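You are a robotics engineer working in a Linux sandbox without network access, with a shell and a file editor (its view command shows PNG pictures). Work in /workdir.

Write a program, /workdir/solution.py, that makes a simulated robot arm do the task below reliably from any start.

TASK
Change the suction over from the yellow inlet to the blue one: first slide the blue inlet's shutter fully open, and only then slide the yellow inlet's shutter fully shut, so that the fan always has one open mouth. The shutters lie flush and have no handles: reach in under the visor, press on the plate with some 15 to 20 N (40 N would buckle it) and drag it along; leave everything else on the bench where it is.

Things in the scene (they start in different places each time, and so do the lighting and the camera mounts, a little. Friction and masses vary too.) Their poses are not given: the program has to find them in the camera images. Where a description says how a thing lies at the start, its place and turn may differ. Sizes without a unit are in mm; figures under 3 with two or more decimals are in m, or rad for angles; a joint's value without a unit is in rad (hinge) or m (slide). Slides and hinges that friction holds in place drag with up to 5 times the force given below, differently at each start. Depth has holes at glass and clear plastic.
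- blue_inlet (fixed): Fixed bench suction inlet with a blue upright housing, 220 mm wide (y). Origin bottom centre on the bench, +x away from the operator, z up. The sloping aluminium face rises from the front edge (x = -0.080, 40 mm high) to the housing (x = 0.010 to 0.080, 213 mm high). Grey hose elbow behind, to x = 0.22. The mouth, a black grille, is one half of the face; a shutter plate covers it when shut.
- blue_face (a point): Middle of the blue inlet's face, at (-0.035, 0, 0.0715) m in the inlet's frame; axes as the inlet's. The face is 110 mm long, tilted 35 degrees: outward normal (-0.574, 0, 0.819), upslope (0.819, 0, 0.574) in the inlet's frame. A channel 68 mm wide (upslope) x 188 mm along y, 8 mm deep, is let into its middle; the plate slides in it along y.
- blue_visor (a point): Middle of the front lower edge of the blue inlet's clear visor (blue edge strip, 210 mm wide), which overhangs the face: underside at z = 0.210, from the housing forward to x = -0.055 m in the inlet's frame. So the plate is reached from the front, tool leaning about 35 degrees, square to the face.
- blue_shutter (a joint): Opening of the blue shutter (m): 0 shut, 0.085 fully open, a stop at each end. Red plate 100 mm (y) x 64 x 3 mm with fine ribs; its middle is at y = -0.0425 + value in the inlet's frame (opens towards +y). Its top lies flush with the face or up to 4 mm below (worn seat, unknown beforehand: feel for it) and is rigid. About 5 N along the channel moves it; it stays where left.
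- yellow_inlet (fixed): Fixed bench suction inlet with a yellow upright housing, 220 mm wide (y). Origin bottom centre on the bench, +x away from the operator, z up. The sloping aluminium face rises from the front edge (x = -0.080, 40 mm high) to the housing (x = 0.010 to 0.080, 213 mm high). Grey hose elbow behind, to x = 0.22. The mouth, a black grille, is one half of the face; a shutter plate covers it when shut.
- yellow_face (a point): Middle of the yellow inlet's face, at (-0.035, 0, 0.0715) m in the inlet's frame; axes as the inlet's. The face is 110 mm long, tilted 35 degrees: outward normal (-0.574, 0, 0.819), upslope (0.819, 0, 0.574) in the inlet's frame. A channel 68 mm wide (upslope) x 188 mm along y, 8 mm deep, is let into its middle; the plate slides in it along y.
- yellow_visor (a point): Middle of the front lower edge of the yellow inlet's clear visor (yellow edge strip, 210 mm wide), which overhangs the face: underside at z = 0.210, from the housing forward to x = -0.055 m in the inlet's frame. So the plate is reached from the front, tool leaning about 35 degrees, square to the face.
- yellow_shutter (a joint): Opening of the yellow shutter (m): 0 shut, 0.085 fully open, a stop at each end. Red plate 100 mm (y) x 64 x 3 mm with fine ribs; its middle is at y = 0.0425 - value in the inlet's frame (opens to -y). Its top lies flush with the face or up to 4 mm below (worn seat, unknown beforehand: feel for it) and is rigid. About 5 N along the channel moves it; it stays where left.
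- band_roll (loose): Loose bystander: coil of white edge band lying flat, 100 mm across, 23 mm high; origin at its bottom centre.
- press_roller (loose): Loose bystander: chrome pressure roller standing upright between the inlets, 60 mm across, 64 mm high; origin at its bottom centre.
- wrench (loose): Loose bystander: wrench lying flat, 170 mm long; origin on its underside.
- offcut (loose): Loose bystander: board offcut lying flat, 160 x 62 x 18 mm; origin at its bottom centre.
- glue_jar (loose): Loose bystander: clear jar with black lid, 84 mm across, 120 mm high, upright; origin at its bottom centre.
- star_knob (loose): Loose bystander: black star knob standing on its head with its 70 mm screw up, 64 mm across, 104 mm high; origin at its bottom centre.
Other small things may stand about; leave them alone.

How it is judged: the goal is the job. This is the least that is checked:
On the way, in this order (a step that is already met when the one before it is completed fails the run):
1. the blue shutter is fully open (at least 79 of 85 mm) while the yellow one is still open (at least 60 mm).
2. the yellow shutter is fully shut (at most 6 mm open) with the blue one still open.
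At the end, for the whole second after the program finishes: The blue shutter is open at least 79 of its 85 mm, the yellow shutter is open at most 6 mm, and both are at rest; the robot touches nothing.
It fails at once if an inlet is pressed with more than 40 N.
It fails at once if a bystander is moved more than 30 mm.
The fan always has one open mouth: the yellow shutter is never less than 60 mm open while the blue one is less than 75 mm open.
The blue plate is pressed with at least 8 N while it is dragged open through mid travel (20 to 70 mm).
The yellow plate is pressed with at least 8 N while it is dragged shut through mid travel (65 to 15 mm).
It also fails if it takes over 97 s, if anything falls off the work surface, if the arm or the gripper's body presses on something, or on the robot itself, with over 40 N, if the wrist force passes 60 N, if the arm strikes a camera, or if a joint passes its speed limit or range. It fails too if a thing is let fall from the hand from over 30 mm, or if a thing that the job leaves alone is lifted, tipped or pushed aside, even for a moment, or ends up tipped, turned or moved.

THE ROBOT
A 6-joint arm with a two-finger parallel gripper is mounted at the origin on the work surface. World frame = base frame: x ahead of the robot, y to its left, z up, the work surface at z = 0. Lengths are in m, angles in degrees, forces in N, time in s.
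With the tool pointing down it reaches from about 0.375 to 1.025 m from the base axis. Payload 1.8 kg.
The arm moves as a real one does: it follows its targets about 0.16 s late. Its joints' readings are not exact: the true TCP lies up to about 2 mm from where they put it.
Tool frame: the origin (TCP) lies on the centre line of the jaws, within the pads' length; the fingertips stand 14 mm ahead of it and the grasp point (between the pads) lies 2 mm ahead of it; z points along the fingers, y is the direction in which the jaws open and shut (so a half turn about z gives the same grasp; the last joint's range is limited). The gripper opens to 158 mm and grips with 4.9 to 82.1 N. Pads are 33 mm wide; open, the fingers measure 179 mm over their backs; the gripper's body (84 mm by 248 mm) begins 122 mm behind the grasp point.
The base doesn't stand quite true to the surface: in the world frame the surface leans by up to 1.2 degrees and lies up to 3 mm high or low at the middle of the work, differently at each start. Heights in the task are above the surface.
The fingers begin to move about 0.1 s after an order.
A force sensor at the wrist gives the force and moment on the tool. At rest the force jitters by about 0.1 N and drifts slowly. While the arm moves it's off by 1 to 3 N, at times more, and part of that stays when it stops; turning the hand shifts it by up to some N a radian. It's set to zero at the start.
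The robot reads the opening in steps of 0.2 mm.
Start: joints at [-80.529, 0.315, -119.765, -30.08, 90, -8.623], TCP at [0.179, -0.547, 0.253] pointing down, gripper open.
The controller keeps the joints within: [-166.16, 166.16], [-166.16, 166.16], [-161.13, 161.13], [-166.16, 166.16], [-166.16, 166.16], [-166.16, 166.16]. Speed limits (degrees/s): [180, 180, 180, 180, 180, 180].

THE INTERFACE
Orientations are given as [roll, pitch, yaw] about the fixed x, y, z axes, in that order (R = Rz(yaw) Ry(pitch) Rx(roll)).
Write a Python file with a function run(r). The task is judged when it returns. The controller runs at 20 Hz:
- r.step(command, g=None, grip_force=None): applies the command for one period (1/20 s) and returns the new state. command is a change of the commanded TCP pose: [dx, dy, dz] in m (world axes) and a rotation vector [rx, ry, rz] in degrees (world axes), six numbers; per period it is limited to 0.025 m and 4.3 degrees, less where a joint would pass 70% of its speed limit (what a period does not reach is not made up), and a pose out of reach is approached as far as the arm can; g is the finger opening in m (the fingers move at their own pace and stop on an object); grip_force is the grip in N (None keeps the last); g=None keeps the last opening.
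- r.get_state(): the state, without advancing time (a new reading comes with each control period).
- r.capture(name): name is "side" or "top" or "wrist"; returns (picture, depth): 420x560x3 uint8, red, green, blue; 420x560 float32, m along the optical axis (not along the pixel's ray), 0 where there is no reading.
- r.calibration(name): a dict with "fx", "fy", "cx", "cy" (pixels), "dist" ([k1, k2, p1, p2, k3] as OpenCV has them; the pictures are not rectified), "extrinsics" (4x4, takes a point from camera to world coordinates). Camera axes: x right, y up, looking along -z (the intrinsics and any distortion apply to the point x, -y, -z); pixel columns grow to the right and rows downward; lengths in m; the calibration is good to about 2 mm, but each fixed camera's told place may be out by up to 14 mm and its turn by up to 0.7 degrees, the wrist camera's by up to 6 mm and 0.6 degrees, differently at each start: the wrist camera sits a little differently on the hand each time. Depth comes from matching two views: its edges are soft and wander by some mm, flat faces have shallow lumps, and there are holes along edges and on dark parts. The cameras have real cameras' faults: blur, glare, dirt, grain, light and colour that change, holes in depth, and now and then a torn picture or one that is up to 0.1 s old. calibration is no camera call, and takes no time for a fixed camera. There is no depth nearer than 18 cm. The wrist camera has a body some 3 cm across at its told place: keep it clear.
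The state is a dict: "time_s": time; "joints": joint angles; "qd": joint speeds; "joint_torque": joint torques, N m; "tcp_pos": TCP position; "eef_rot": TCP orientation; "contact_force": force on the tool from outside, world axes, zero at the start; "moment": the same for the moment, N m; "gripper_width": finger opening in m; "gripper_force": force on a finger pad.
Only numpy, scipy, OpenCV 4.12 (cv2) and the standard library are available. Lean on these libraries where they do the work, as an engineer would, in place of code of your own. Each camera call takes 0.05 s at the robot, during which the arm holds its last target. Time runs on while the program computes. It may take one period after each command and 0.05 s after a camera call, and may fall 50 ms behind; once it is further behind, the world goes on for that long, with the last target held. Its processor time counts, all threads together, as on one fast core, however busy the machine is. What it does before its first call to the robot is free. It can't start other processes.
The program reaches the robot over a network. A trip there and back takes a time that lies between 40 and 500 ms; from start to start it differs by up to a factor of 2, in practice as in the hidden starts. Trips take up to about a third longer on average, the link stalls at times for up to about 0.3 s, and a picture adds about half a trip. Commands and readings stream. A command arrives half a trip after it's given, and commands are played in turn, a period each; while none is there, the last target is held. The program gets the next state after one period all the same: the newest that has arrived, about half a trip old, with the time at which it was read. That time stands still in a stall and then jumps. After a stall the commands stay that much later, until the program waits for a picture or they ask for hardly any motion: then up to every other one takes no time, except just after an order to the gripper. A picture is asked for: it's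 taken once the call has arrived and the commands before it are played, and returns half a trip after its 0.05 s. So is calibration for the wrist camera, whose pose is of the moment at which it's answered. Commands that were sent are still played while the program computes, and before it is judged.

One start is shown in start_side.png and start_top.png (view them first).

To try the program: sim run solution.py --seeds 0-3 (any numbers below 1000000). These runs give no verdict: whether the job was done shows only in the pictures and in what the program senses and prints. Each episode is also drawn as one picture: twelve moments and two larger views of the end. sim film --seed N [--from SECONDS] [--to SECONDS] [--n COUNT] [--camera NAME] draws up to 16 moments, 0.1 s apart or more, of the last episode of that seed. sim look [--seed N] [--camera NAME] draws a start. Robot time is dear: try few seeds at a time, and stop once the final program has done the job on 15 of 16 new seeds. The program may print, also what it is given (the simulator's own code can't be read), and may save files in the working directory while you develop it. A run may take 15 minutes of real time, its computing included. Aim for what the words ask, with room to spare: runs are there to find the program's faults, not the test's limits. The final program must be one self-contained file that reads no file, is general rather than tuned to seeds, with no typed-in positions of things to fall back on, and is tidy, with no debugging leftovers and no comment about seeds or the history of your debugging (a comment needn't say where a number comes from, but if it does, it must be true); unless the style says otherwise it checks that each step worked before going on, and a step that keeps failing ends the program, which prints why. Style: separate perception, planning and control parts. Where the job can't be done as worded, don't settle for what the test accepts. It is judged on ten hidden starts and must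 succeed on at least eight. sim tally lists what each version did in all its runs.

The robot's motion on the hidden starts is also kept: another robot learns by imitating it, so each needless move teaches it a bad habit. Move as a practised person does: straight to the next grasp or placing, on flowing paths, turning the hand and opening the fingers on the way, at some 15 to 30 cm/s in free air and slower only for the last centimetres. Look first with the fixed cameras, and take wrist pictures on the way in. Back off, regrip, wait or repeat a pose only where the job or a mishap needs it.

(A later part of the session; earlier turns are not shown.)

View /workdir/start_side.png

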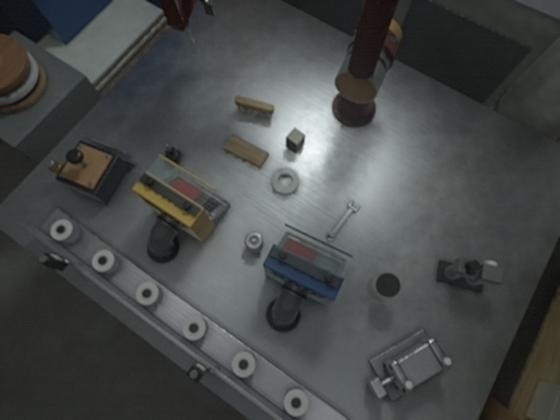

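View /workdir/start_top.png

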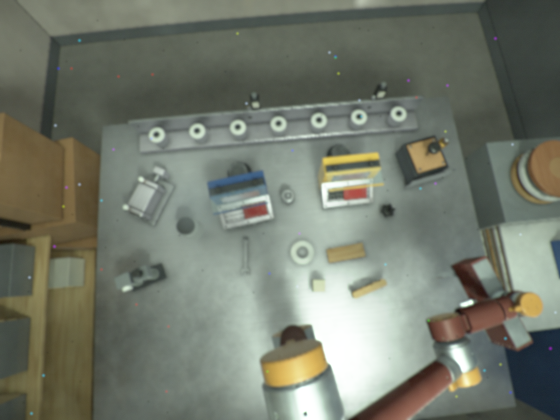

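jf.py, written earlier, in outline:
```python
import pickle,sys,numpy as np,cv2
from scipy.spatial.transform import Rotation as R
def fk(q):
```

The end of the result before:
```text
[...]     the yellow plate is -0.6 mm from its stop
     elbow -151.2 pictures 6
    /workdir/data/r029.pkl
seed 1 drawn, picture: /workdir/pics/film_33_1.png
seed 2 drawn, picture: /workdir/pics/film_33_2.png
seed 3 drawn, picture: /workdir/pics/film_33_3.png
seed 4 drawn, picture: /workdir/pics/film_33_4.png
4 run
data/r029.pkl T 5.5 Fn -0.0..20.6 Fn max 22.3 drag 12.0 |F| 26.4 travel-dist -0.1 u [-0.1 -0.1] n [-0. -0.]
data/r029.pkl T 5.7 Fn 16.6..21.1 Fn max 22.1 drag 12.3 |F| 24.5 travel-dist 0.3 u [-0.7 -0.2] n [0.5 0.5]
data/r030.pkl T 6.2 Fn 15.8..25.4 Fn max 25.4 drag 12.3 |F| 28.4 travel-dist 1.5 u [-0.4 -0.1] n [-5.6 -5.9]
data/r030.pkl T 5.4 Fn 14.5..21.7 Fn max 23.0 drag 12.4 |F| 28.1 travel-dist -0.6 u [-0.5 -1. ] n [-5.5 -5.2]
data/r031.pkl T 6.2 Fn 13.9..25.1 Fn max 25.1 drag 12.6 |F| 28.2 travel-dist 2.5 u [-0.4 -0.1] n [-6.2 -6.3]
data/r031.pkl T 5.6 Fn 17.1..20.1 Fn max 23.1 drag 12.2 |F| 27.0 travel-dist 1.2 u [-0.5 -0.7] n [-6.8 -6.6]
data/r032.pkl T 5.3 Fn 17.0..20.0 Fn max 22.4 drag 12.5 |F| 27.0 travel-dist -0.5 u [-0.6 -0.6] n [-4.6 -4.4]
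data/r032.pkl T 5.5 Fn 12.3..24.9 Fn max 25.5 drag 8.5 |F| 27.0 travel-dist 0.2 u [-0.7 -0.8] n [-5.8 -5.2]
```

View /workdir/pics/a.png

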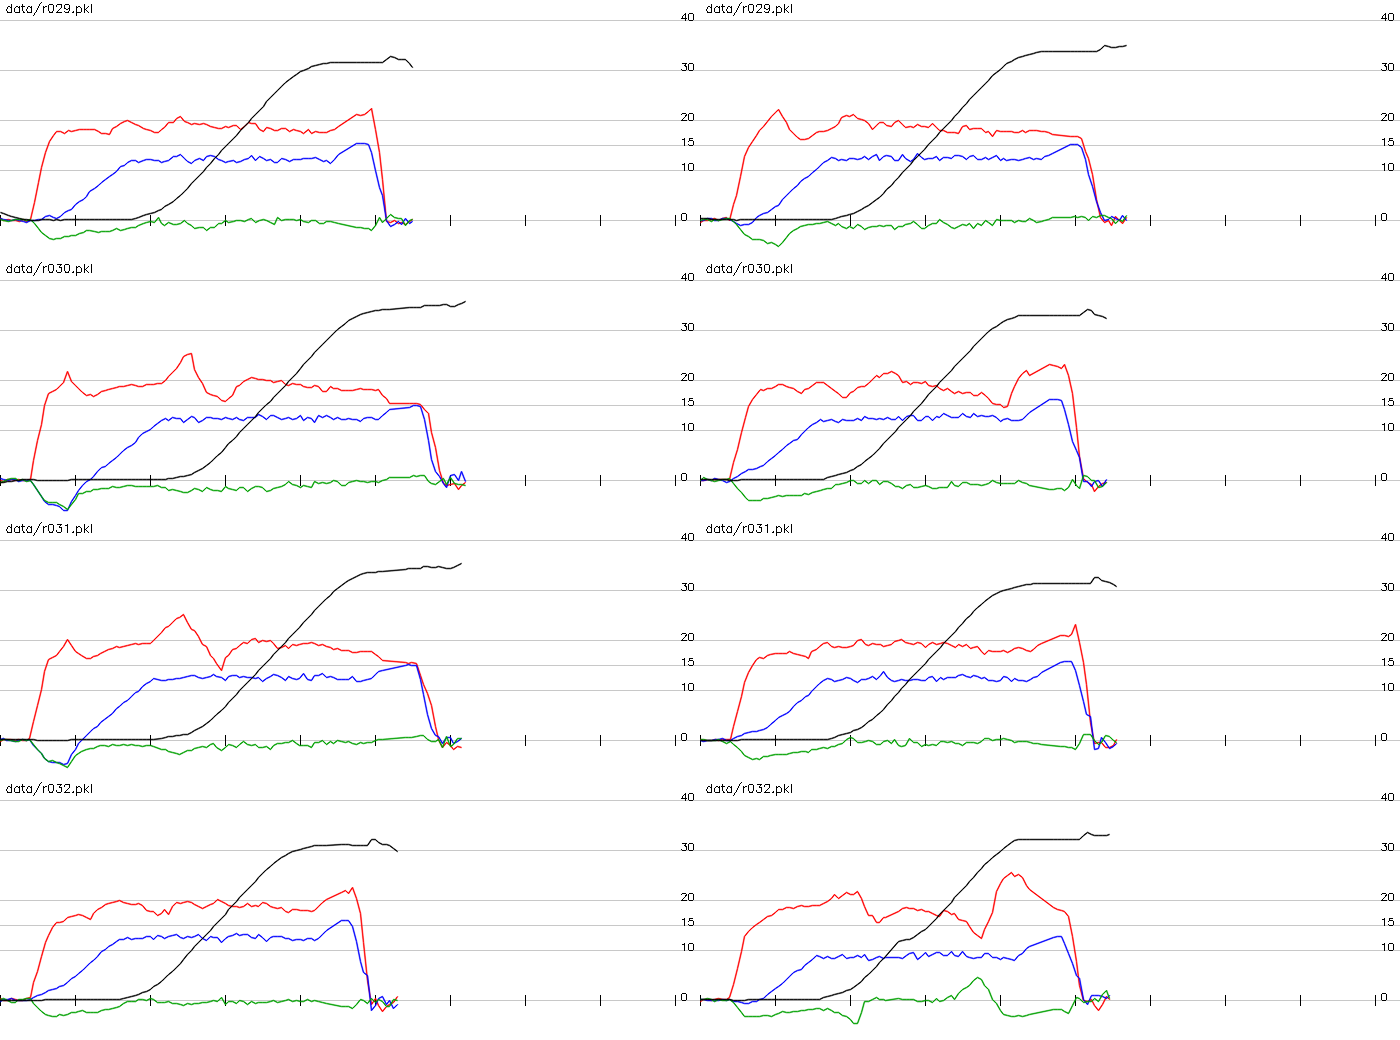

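```bash
cd /workdir; python3 - <<'E'
from jf import *
np.set_printoptions(precision=1,suppress=True,linewidth=220,floatmode='fixed',sign=' ')
D=load('data/r032.pkl');a,b,M,o,z,_=D['drags'][1]
for i in range(a+24,b):
    print(i,'%.2f'%D['t'][i],'v',(D['Qc'][i]-D['Qc'][i-1])[:5]*1e3,'dq',(D['Q'][i]-D['Q'][i-1])[:5]*1e3,'fr',(D['T'][i]+D['Te'][i])[:5],'F',(D['F'][i]-z)@M)
E
```

View /workdir/pics/film_33_2.png

```text
346 18.19 v [ 1.5 -1.0 -0.9 -0.2 -0.8] dq [ 1.2  0.3 -0.1 -0.6 -0.7] fr [  8.3 -25.0   8.1  -8.4  -0.8] F [-1.8 -8.7 19.7]
347 18.24 v [ 1.9 -0.4 -0.9 -0.4 -1.0] dq [ 1.2  0.2 -0.1 -0.6 -0.9] fr [  8.6 -25.0   7.8  -8.3  -0.7] F [-2.0 -8.3 20.4]
348 18.29 v [ 2.2 -0.0 -1.0 -0.5 -1.2] dq [ 1.3  0.2 -0.1 -0.5 -0.8] fr [  8.6 -25.7   7.0  -8.3  -0.7] F [-2.4 -8.4 21.0]
349 18.34 v [ 2.5  0.4 -1.1 -0.6 -1.4] dq [ 1.3  0.0 -0.1 -0.2 -0.9] fr [  8.6 -27.1   5.9  -8.3  -0.8] F [-2.4 -8.7 20.4]
350 18.39 v [ 2.9  1.2 -1.1 -1.0 -1.6] dq [ 1.5  0.0 -0.1 -0.2 -1.1] fr [  8.4 -28.2   4.0  -8.2  -0.9] F [-3.1 -9.1 20.8]
351 18.44 v [ 3.2  0.4 -1.3 -1.1 -1.8] dq [ 1.7  0.0 -0.1 -0.3 -1.2] fr [  9.0 -28.1   1.9  -8.4  -0.7] F [-3.3 -8.4 21.5]
352 18.49 v [ 3.5  0.2 -1.4 -0.9 -1.9] dq [ 2.1  0.0 -0.1 -0.3 -1.4] fr [  9.0 -25.0  -0.3  -8.2  -0.8] F [-3.9 -8.5 21.1]
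353 18.54 v [ 3.9  0.4 -1.2 -1.2 -2.1] dq [ 2.4  0.0 -0.1 -0.4 -1.6] fr [  9.1 -21.8  -2.9  -8.1  -0.8] F [-4.6 -8.4 21.1]
354 18.59 v [ 4.2  0.4 -0.3 -1.3 -2.3] dq [ 2.7  0.2 -0.1 -0.8 -1.8] fr [  8.7 -24.3  -3.8  -8.2  -0.9] F [-4.7 -9.0 21.7]
355 18.64 v [ 4.3  0.3 -0.3 -1.1 -2.4] dq [ 3.0  0.4 -0.3 -1.2 -1.0] fr [  9.3 -25.1  -2.9  -8.3  -0.7] F [-2.5 -8.6 20.4]
356 18.69 v [ 4.4  0.4 -0.2 -1.1 -2.4] dq [ 3.5  0.4 -0.4 -1.2 -1.1] fr [  8.9 -25.5  -2.1  -8.6  -0.8] F [-0.3 -9.1 18.6]
357 18.74 v [ 4.5  0.4 -0.0 -1.0 -2.5] dq [ 3.8  0.4 -0.3 -1.2 -1.4] fr [  9.5 -24.8  -2.8  -8.2  -0.5] F [-0.3 -7.8 17.0]
358 18.79 v [ 4.5  0.7 -0.0 -1.2 -2.5] dq [ 4.0  0.4 -0.3 -1.2 -1.9] fr [  9.3 -25.0  -2.8  -8.3  -0.6] F [ 0.2 -8.1 16.8]
359 18.84 v [ 4.5  0.4  0.0 -0.9 -2.5] dq [ 4.2  0.4 -0.2 -1.1 -2.2] fr [  9.1 -24.6  -2.7  -8.2  -0.7] F [ 0.5 -8.4 15.5]
360 18.89 v [ 4.5  0.5  0.0 -1.0 -2.5] dq [ 4.3  0.4 -0.2 -1.1 -2.3] fr [  8.9 -24.3  -2.9  -8.1  -0.8] F [ 0.1 -8.7 15.6]
361 18.94 v [ 4.5  0.4  0.0 -0.9 -2.5] dq [ 4.4  0.4 -0.2 -1.2 -2.4] fr [  9.1 -24.6  -3.1  -8.2  -0.7] F [ 0.1 -8.3 16.5]
362 18.97 v [ 4.5  0.1  0.0 -0.6 -2.5] dq [ 2.2  0.2 -0.1 -0.6 -1.2] fr [  9.0 -24.5  -3.1  -8.1  -0.7] F [-0.0 -8.4 16.5]
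363 18.97 v [ 4.5  0.2  0.0 -0.7 -2.5] dq [ 0.0  0.0  0.0  0.0  0.0] fr [  9.0 -24.5  -3.1  -8.1  -0.7] F [-0.0 -8.4 16.5]
364 18.97 v [ 0.0 -0.0  0.0  0.0  0.0] dq [ 0.0  0.0  0.0  0.0  0.0] fr [  9.0 -24.5  -3.1  -8.1  -0.7] F [-0.0 -8.4 16.5]
365 19.14 v [-0.0  0.0 -0.0  0.0  0.0] dq [14.7  1.3 -0.4 -3.7 -6.9] fr [  6.8 -25.0  -2.7  -8.2  -0.8] F [ 0.3 -8.4 17.7]
366 19.19 v [ 4.5 -0.3  0.0 -0.4 -2.5] dq [ 1.9  0.2 -0.1 -0.4 -0.8] fr [  7.2 -25.0  -2.9  -8.2  -0.8] F [ 0.0 -8.3 18.3]
367 19.24 v [ 4.5 -0.1  0.1 -0.4 -2.5] dq [ 0.9  0.1  0.0 -0.2 -0.9] fr [  8.4 -25.1  -2.8  -8.3  -1.0] F [ 0.2 -8.9 18.5]
368 19.29 v [ 4.5  0.2  0.1 -0.4 -2.5] dq [ 1.1  0.1  0.1 -0.2 -1.5] fr [  9.6 -25.0  -2.7  -8.3  -1.0] F [ 0.2 -9.3 18.2]
369 19.34 v [ 4.5  0.2  0.1 -0.5 -2.5] dq [ 2.4  0.1  0.0 -0.4 -1.9] fr [  8.7 -24.9  -2.8  -8.3  -1.0] F [ 0.0 -9.5 18.3]
370 19.39 v [ 4.5  0.2  0.1 -0.5 -2.5] dq [ 2.9  0.1 -0.1 -0.4 -0.6] fr [  8.5 -24.6  -3.2  -8.0  -0.7] F [-0.4 -8.1 17.8]
371 19.44 v [ 4.5  0.3  0.1 -0.6 -2.5] dq [ 2.4  0.1 -0.0 -0.3 -1.4] fr [  9.0 -24.9  -3.1  -8.1  -0.9] F [-0.3 -8.6 18.0]
372 19.49 v [ 4.5  0.1  0.1 -0.4 -2.5] dq [ 2.9 -0.0  0.1 -0.2 -2.7] fr [  9.2 -25.1  -2.8  -8.2  -1.0] F [-0.1 -9.6 17.8]
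373 19.54 v [ 4.5  0.1  0.2 -0.4 -2.5] dq [ 3.8  0.0 -0.0 -0.3 -2.0] fr [  9.2 -24.6  -2.7  -8.2  -0.8] F [-0.0 -8.8 17.8]
374 19.59 v [ 4.5  0.1  0.2 -0.3 -2.5] dq [ 4.2  0.0 -0.0 -0.3 -2.0] fr [  8.5 -23.5  -2.7  -8.1  -1.0] F [-0.4 -9.2 17.4]
375 19.64 v [ 4.5  0.3  0.3 -0.4 -2.5] dq [ 4.3  0.0  0.0 -0.3 -2.4] fr [  8.4 -23.0  -2.0  -8.2  -1.0] F [ 0.4 -9.4 16.9]
376 19.69 v [ 4.5  0.2  0.5 -0.3 -2.6] dq [ 4.4  0.0  0.0 -0.3 -2.5] fr [  8.4 -23.2  -2.1  -8.1  -1.1] F [-0.2 -9.5 16.8]
377 19.74 v [ 4.5  0.3  0.5 -0.4 -2.6] dq [ 4.5  0.3  0.0 -0.7 -2.3] fr [  8.6 -24.9  -2.0  -8.2  -0.9] F [-0.1 -8.9 17.8]
378 19.79 v [ 4.5 -0.1  0.5 -0.0 -2.6] dq [ 4.5  0.3  0.1 -0.7 -2.4] fr [  8.7 -25.2  -1.3  -8.3  -0.9] F [ 0.6 -8.9 17.7]
379 19.84 v [ 4.5 -0.3  0.7  0.0 -2.6] dq [ 4.5  0.2  0.1 -0.5 -2.4] fr [  8.2 -25.0  -0.5  -8.3  -1.1] F [ 1.0 -9.7 17.2]
380 19.89 v [ 4.5  0.2  0.9 -0.0 -2.6] dq [ 4.5  0.2  0.1 -0.4 -2.4] fr [  8.6 -24.5  -0.6  -8.0  -1.0] F [ 0.1 -8.9 17.4]
381 19.94 v [ 4.5  0.2  0.9 -0.1 -2.6] dq [ 4.5  0.2  0.1 -0.5 -2.4] fr [  8.8 -24.6   0.9  -8.1  -0.8] F [ 1.3 -8.6 16.0]
382 19.99 v [ 4.6  0.3  1.2 -0.2 -2.6] dq [ 4.5  0.2  0.1 -0.5 -2.4] fr [  8.1 -25.0   2.3  -8.3  -1.1] F [ 2.1 -9.7 15.8]
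383 20.04 v [ 4.3  0.1  1.3  0.0 -2.5] dq [ 4.5  0.2  0.1 -0.4 -2.4] fr [  8.7 -25.4   3.5  -8.3  -0.9] F [ 2.6 -8.7 15.7]
384 20.09 v [ 4.0 -0.1  1.3  0.2 -2.3] dq [ 4.5  0.0  0.1 -0.2 -2.4] fr [  8.9 -25.1   4.9  -8.2  -0.8] F [ 2.8 -8.5 14.6]
385 20.14 v [ 3.7  0.2  1.4  0.1 -2.1] dq [ 4.5 -0.0  0.2 -0.1 -2.4] fr [  9.0 -24.9   7.1  -8.2  -0.7] F [ 3.8 -8.3 13.5]
386 20.19 v [ 3.4  0.2  1.5  0.1 -2.0] dq [ 4.5  0.0  0.2 -0.1 -2.4] fr [  8.9 -24.3   9.1  -8.3  -0.8] F [ 4.4 -8.5 12.8]
387 20.24 v [ 3.1  0.2  0.5  0.2 -1.8] dq [ 4.5  0.0  0.2 -0.0 -2.5] fr [  8.9 -23.1   8.9  -8.1  -0.8] F [ 4.1 -8.5 12.3]
388 20.29 v [ 2.7  0.3  0.5  0.0 -1.6] dq [ 4.6  0.0  0.4  0.1 -2.9] fr [  8.2 -22.7   8.8  -8.1  -1.1] F [ 2.8 -9.3 14.1]
389 20.34 v [ 2.3 -0.6  0.3  1.3 -1.3] dq [ 4.4  0.0  0.4  0.1 -2.8] fr [  8.1 -22.6   9.1  -8.2  -1.1] F [ 2.0 -9.2 15.6]
390 20.39 v [ 1.9 -1.5  0.2  2.5 -1.1] dq [ 4.2  0.1  0.4  0.0 -2.7] fr [  8.5 -24.1   8.8  -7.9  -0.8] F [ 0.1 -8.4 17.5]
391 20.44 v [ 1.4 -1.5  0.1  2.2 -0.8] dq [ 4.0  0.3  0.4 -0.4 -2.5] fr [  8.4 -25.7   8.9  -8.4  -0.9] F [-0.7 -8.5 21.7]
392 20.49 v [ 0.6 -4.7 -0.1  4.4 -0.4] dq [ 3.7  0.1  0.3 -0.1 -2.3] fr [  8.5 -24.9   8.6  -8.2  -0.8] F [-2.2 -8.2 23.4]
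393 20.54 v [ 0.7 -1.2 -0.2  0.6 -0.4] dq [ 3.4  0.2  0.3 -0.1 -1.9] fr [  8.2 -25.0   8.6  -8.1  -0.9] F [-2.9 -8.5 24.2]
394 20.59 v [ 0.8 -0.4 -0.1  0.3 -0.5] dq [ 3.1  0.0  0.3  0.0 -1.7] fr [  8.2 -26.6   8.7  -7.7  -0.9] F [-3.2 -8.4 24.9]
395 20.64 v [ 0.9 -0.3 -0.1  0.2 -0.5] dq [ 2.7  0.0  0.2  0.1 -1.4] fr [  8.3 -31.4   8.7  -6.8  -0.9] F [-3.4 -8.1 25.5]
396 20.69 v [ 0.9 -0.3 -0.1  0.2 -0.5] dq [ 2.3  0.0  0.2  0.1 -1.2] fr [  8.2 -39.3   8.8  -5.5  -0.8] F [-3.3 -7.9 24.7]
397 20.74 v [ 0.9 -0.1 -0.0  0.0 -0.5] dq [ 1.8  0.0  0.2  0.0 -1.8] fr [  7.5 -51.9   9.0  -4.1  -1.0] F [-3.0 -8.9 25.1]
398 20.79 v [ 0.9 -0.4 -0.0  0.3 -0.5] dq [ 0.9 -0.1  0.1  0.1 -1.8] fr [  8.2 -54.1   8.8  -2.7  -1.0] F [-3.2 -9.4 24.4]
399 20.84 v [ 0.9 -0.3 -0.0  0.2 -0.5] dq [ 0.8 -0.6  0.1  1.1 -1.6] fr [  8.1 -53.1   8.9  -2.8  -1.1] F [ -3.1 -10.2  23.0]
400 20.89 v [ 0.9  0.1 -0.0 -0.3 -0.5] dq [ 0.8 -0.8  0.1  1.4 -1.5] fr [  7.9 -52.3   9.0  -2.9  -1.1] F [ -2.9 -10.7  22.2]
```

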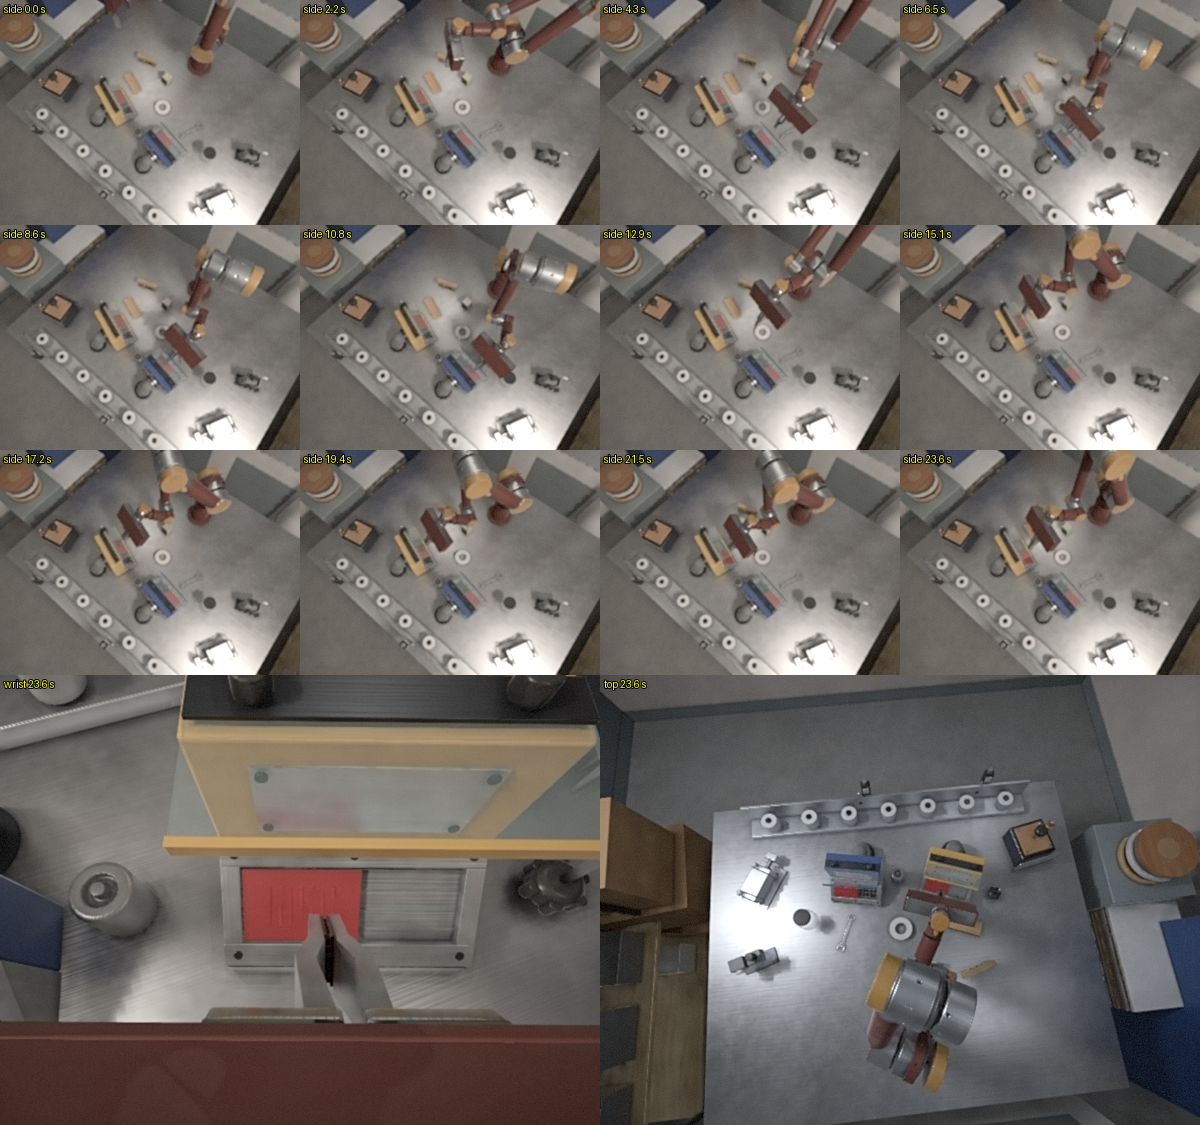

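```bash
cd /workdir; cat > sp.py <<'E'
import pickle,sys,numpy as np,cv2
from scipy.spatial.transform import Rotation as R
np.set_printoptions(precision=1,suppress=True,linewidth=220)
rows=[]
for f in sys.argv[1:]:
    log,pics=pickle.load(open(f,'rb'));t=np.array([l[2]['time_s'] for l in log]);P=np.array([l[2]['tcp_pos'] for l in log]);C=np.array([l[0] for l in log])+[.179,-.547,.253]
    F=np.array([l[2]['contact_force'] for l in log]);dt=np.diff(t)
    print(f,'odd',[(i,round(float(x),2)) for i,x in enumerate(dt) if abs(x-.05)>.03],'pics',[p[5] for p in pics[:-1]])
    for a,b,M,*_ in pics[-1][1]: print('   lead',((P-C)@M[:,2])[a-25:a:2]*1e3)
    k=np.r_[True,dt>1e-3];t=t[k];v=np.linalg.norm(np.diff(P[k],axis=0),axis=1)/np.diff(t)
    im=np.full((220,1500,3),255,'u1')
    for y in(0,.1,.2,.3):cv2.line(im,(0,int(210-y*600)),(1500,int(210-y*600)),(200,200,200))
    for s in range(26):cv2.line(im,(s*58,205),(s*58,215),(0,0,0))
    for y,c in((v*600,(0,0,0)),(np.linalg.norm(F[k],axis=1)[1:]*5,(0,0,255)),(P[k][1:,2]*600,(255,0,0))):cv2.polylines(im,[np.c_[t[1:]*58,210-y].astype('i4')],False,c,1,cv2.LINE_AA)
    rows.append(im)
cv2.imwrite('pics/a.png',np.vstack(rows))
E
python3 sp.py $(ls data/r*|tail -6)
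```

View /workdir/pics/a.png

```text
data/r027.pkl odd [(73, 0.18), (178, 0.01), (179, 0.09), (237, 0.24), (294, 0.18), (311, 0.0), (312, 0.12), (466, 0.23)] pics [0, 0, 74, 238, 295, 467]
   lead [1.8 1.6 1.4 1.3 1.3 1.3 1.3 1.3 1.3 1.3 1.3 1.3 1.3]
   lead [1.8 1.7 1.6 1.5 1.5 1.5 1.5 1.5 1.5 1.5 1.5 1.5 1.6]
data/r028.pkl odd [(48, 0.26), (289, 0.26), (415, 0.26), (462, 0.27), (654, 0.26)] pics [0, 0, 49, 290, 416, 463, 655]
   lead [1.3 1.6 1.8 1.9 1.9 1.9 2.  2.  2.  1.8 1.7 1.6 1.7]
   lead [1.9 1.4 1.1 0.9 1.3 1.5 1.7 1.9 2.  2.1 1.9 1.8 1.8]
   lead [1.8 1.9 1.8 1.7 1.6 1.6 1.6 1.6 1.6 1.6 1.6 1.6 1.9]
data/r029.pkl odd [(69, 0.47), (187, 0.25), (245, 0.24), (366, 0.24)] pics [0, 0, 70, 188, 246, 367]
   lead [49.1 44.  34.6 27.5 20.3 14.   6.4  2.6  1.8  1.8  1.9  1.8  2. ]
   lead [50.  44.5 37.1 29.3 22.1 14.8  8.3  2.5  0.7  1.1  1.6  1.9  2. ]
data/r030.pkl odd [(48, 0.26), (196, 0.26), (248, 0.26), (382, 0.27)] pics [0, 0, 49, 197, 249, 383]
   lead [1.3 1.6 1.8 1.9 1.9 1.9 2.  2.  2.  1.8 1.7 1.6 1.7]
   lead [1.7 1.9 1.8 1.8 1.7 1.6 1.6 1.6 1.6 1.6 1.6 1.6 1.7]
data/r031.pkl odd [(45, 0.26), (131, 0.0), (132, 0.1), (192, 0.3), (242, 0.26), (381, 0.26)] pics [0, 0, 46, 193, 243, 382]
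   lead [1.6 1.8 1.9 1.8 1.8 1.7 1.6 1.6 1.6 1.6 1.6 1.6 1.7]
   lead [1.7 1.7 1.7 1.7 1.6 1.6 1.6 1.6 1.6 1.6 1.6 1.6 1.8]
data/r032.pkl odd [(70, 0.21), (205, 0.2), (263, 0.21), (362, 0.0), (363, 0.0), (364, 0.18), (400, 0.32)] pics [0, 0, 71, 206, 264, 401]
   lead [1.8 1.7 1.6 1.5 1.4 1.4 1.4 1.4 1.4 1.4 1.4 1.4 1.5]
   lead [1.7 1.7 1.7 1.6 1.5 1.5 1.4 1.4 1.4 1.4 1.4 1.4 1.6]
```

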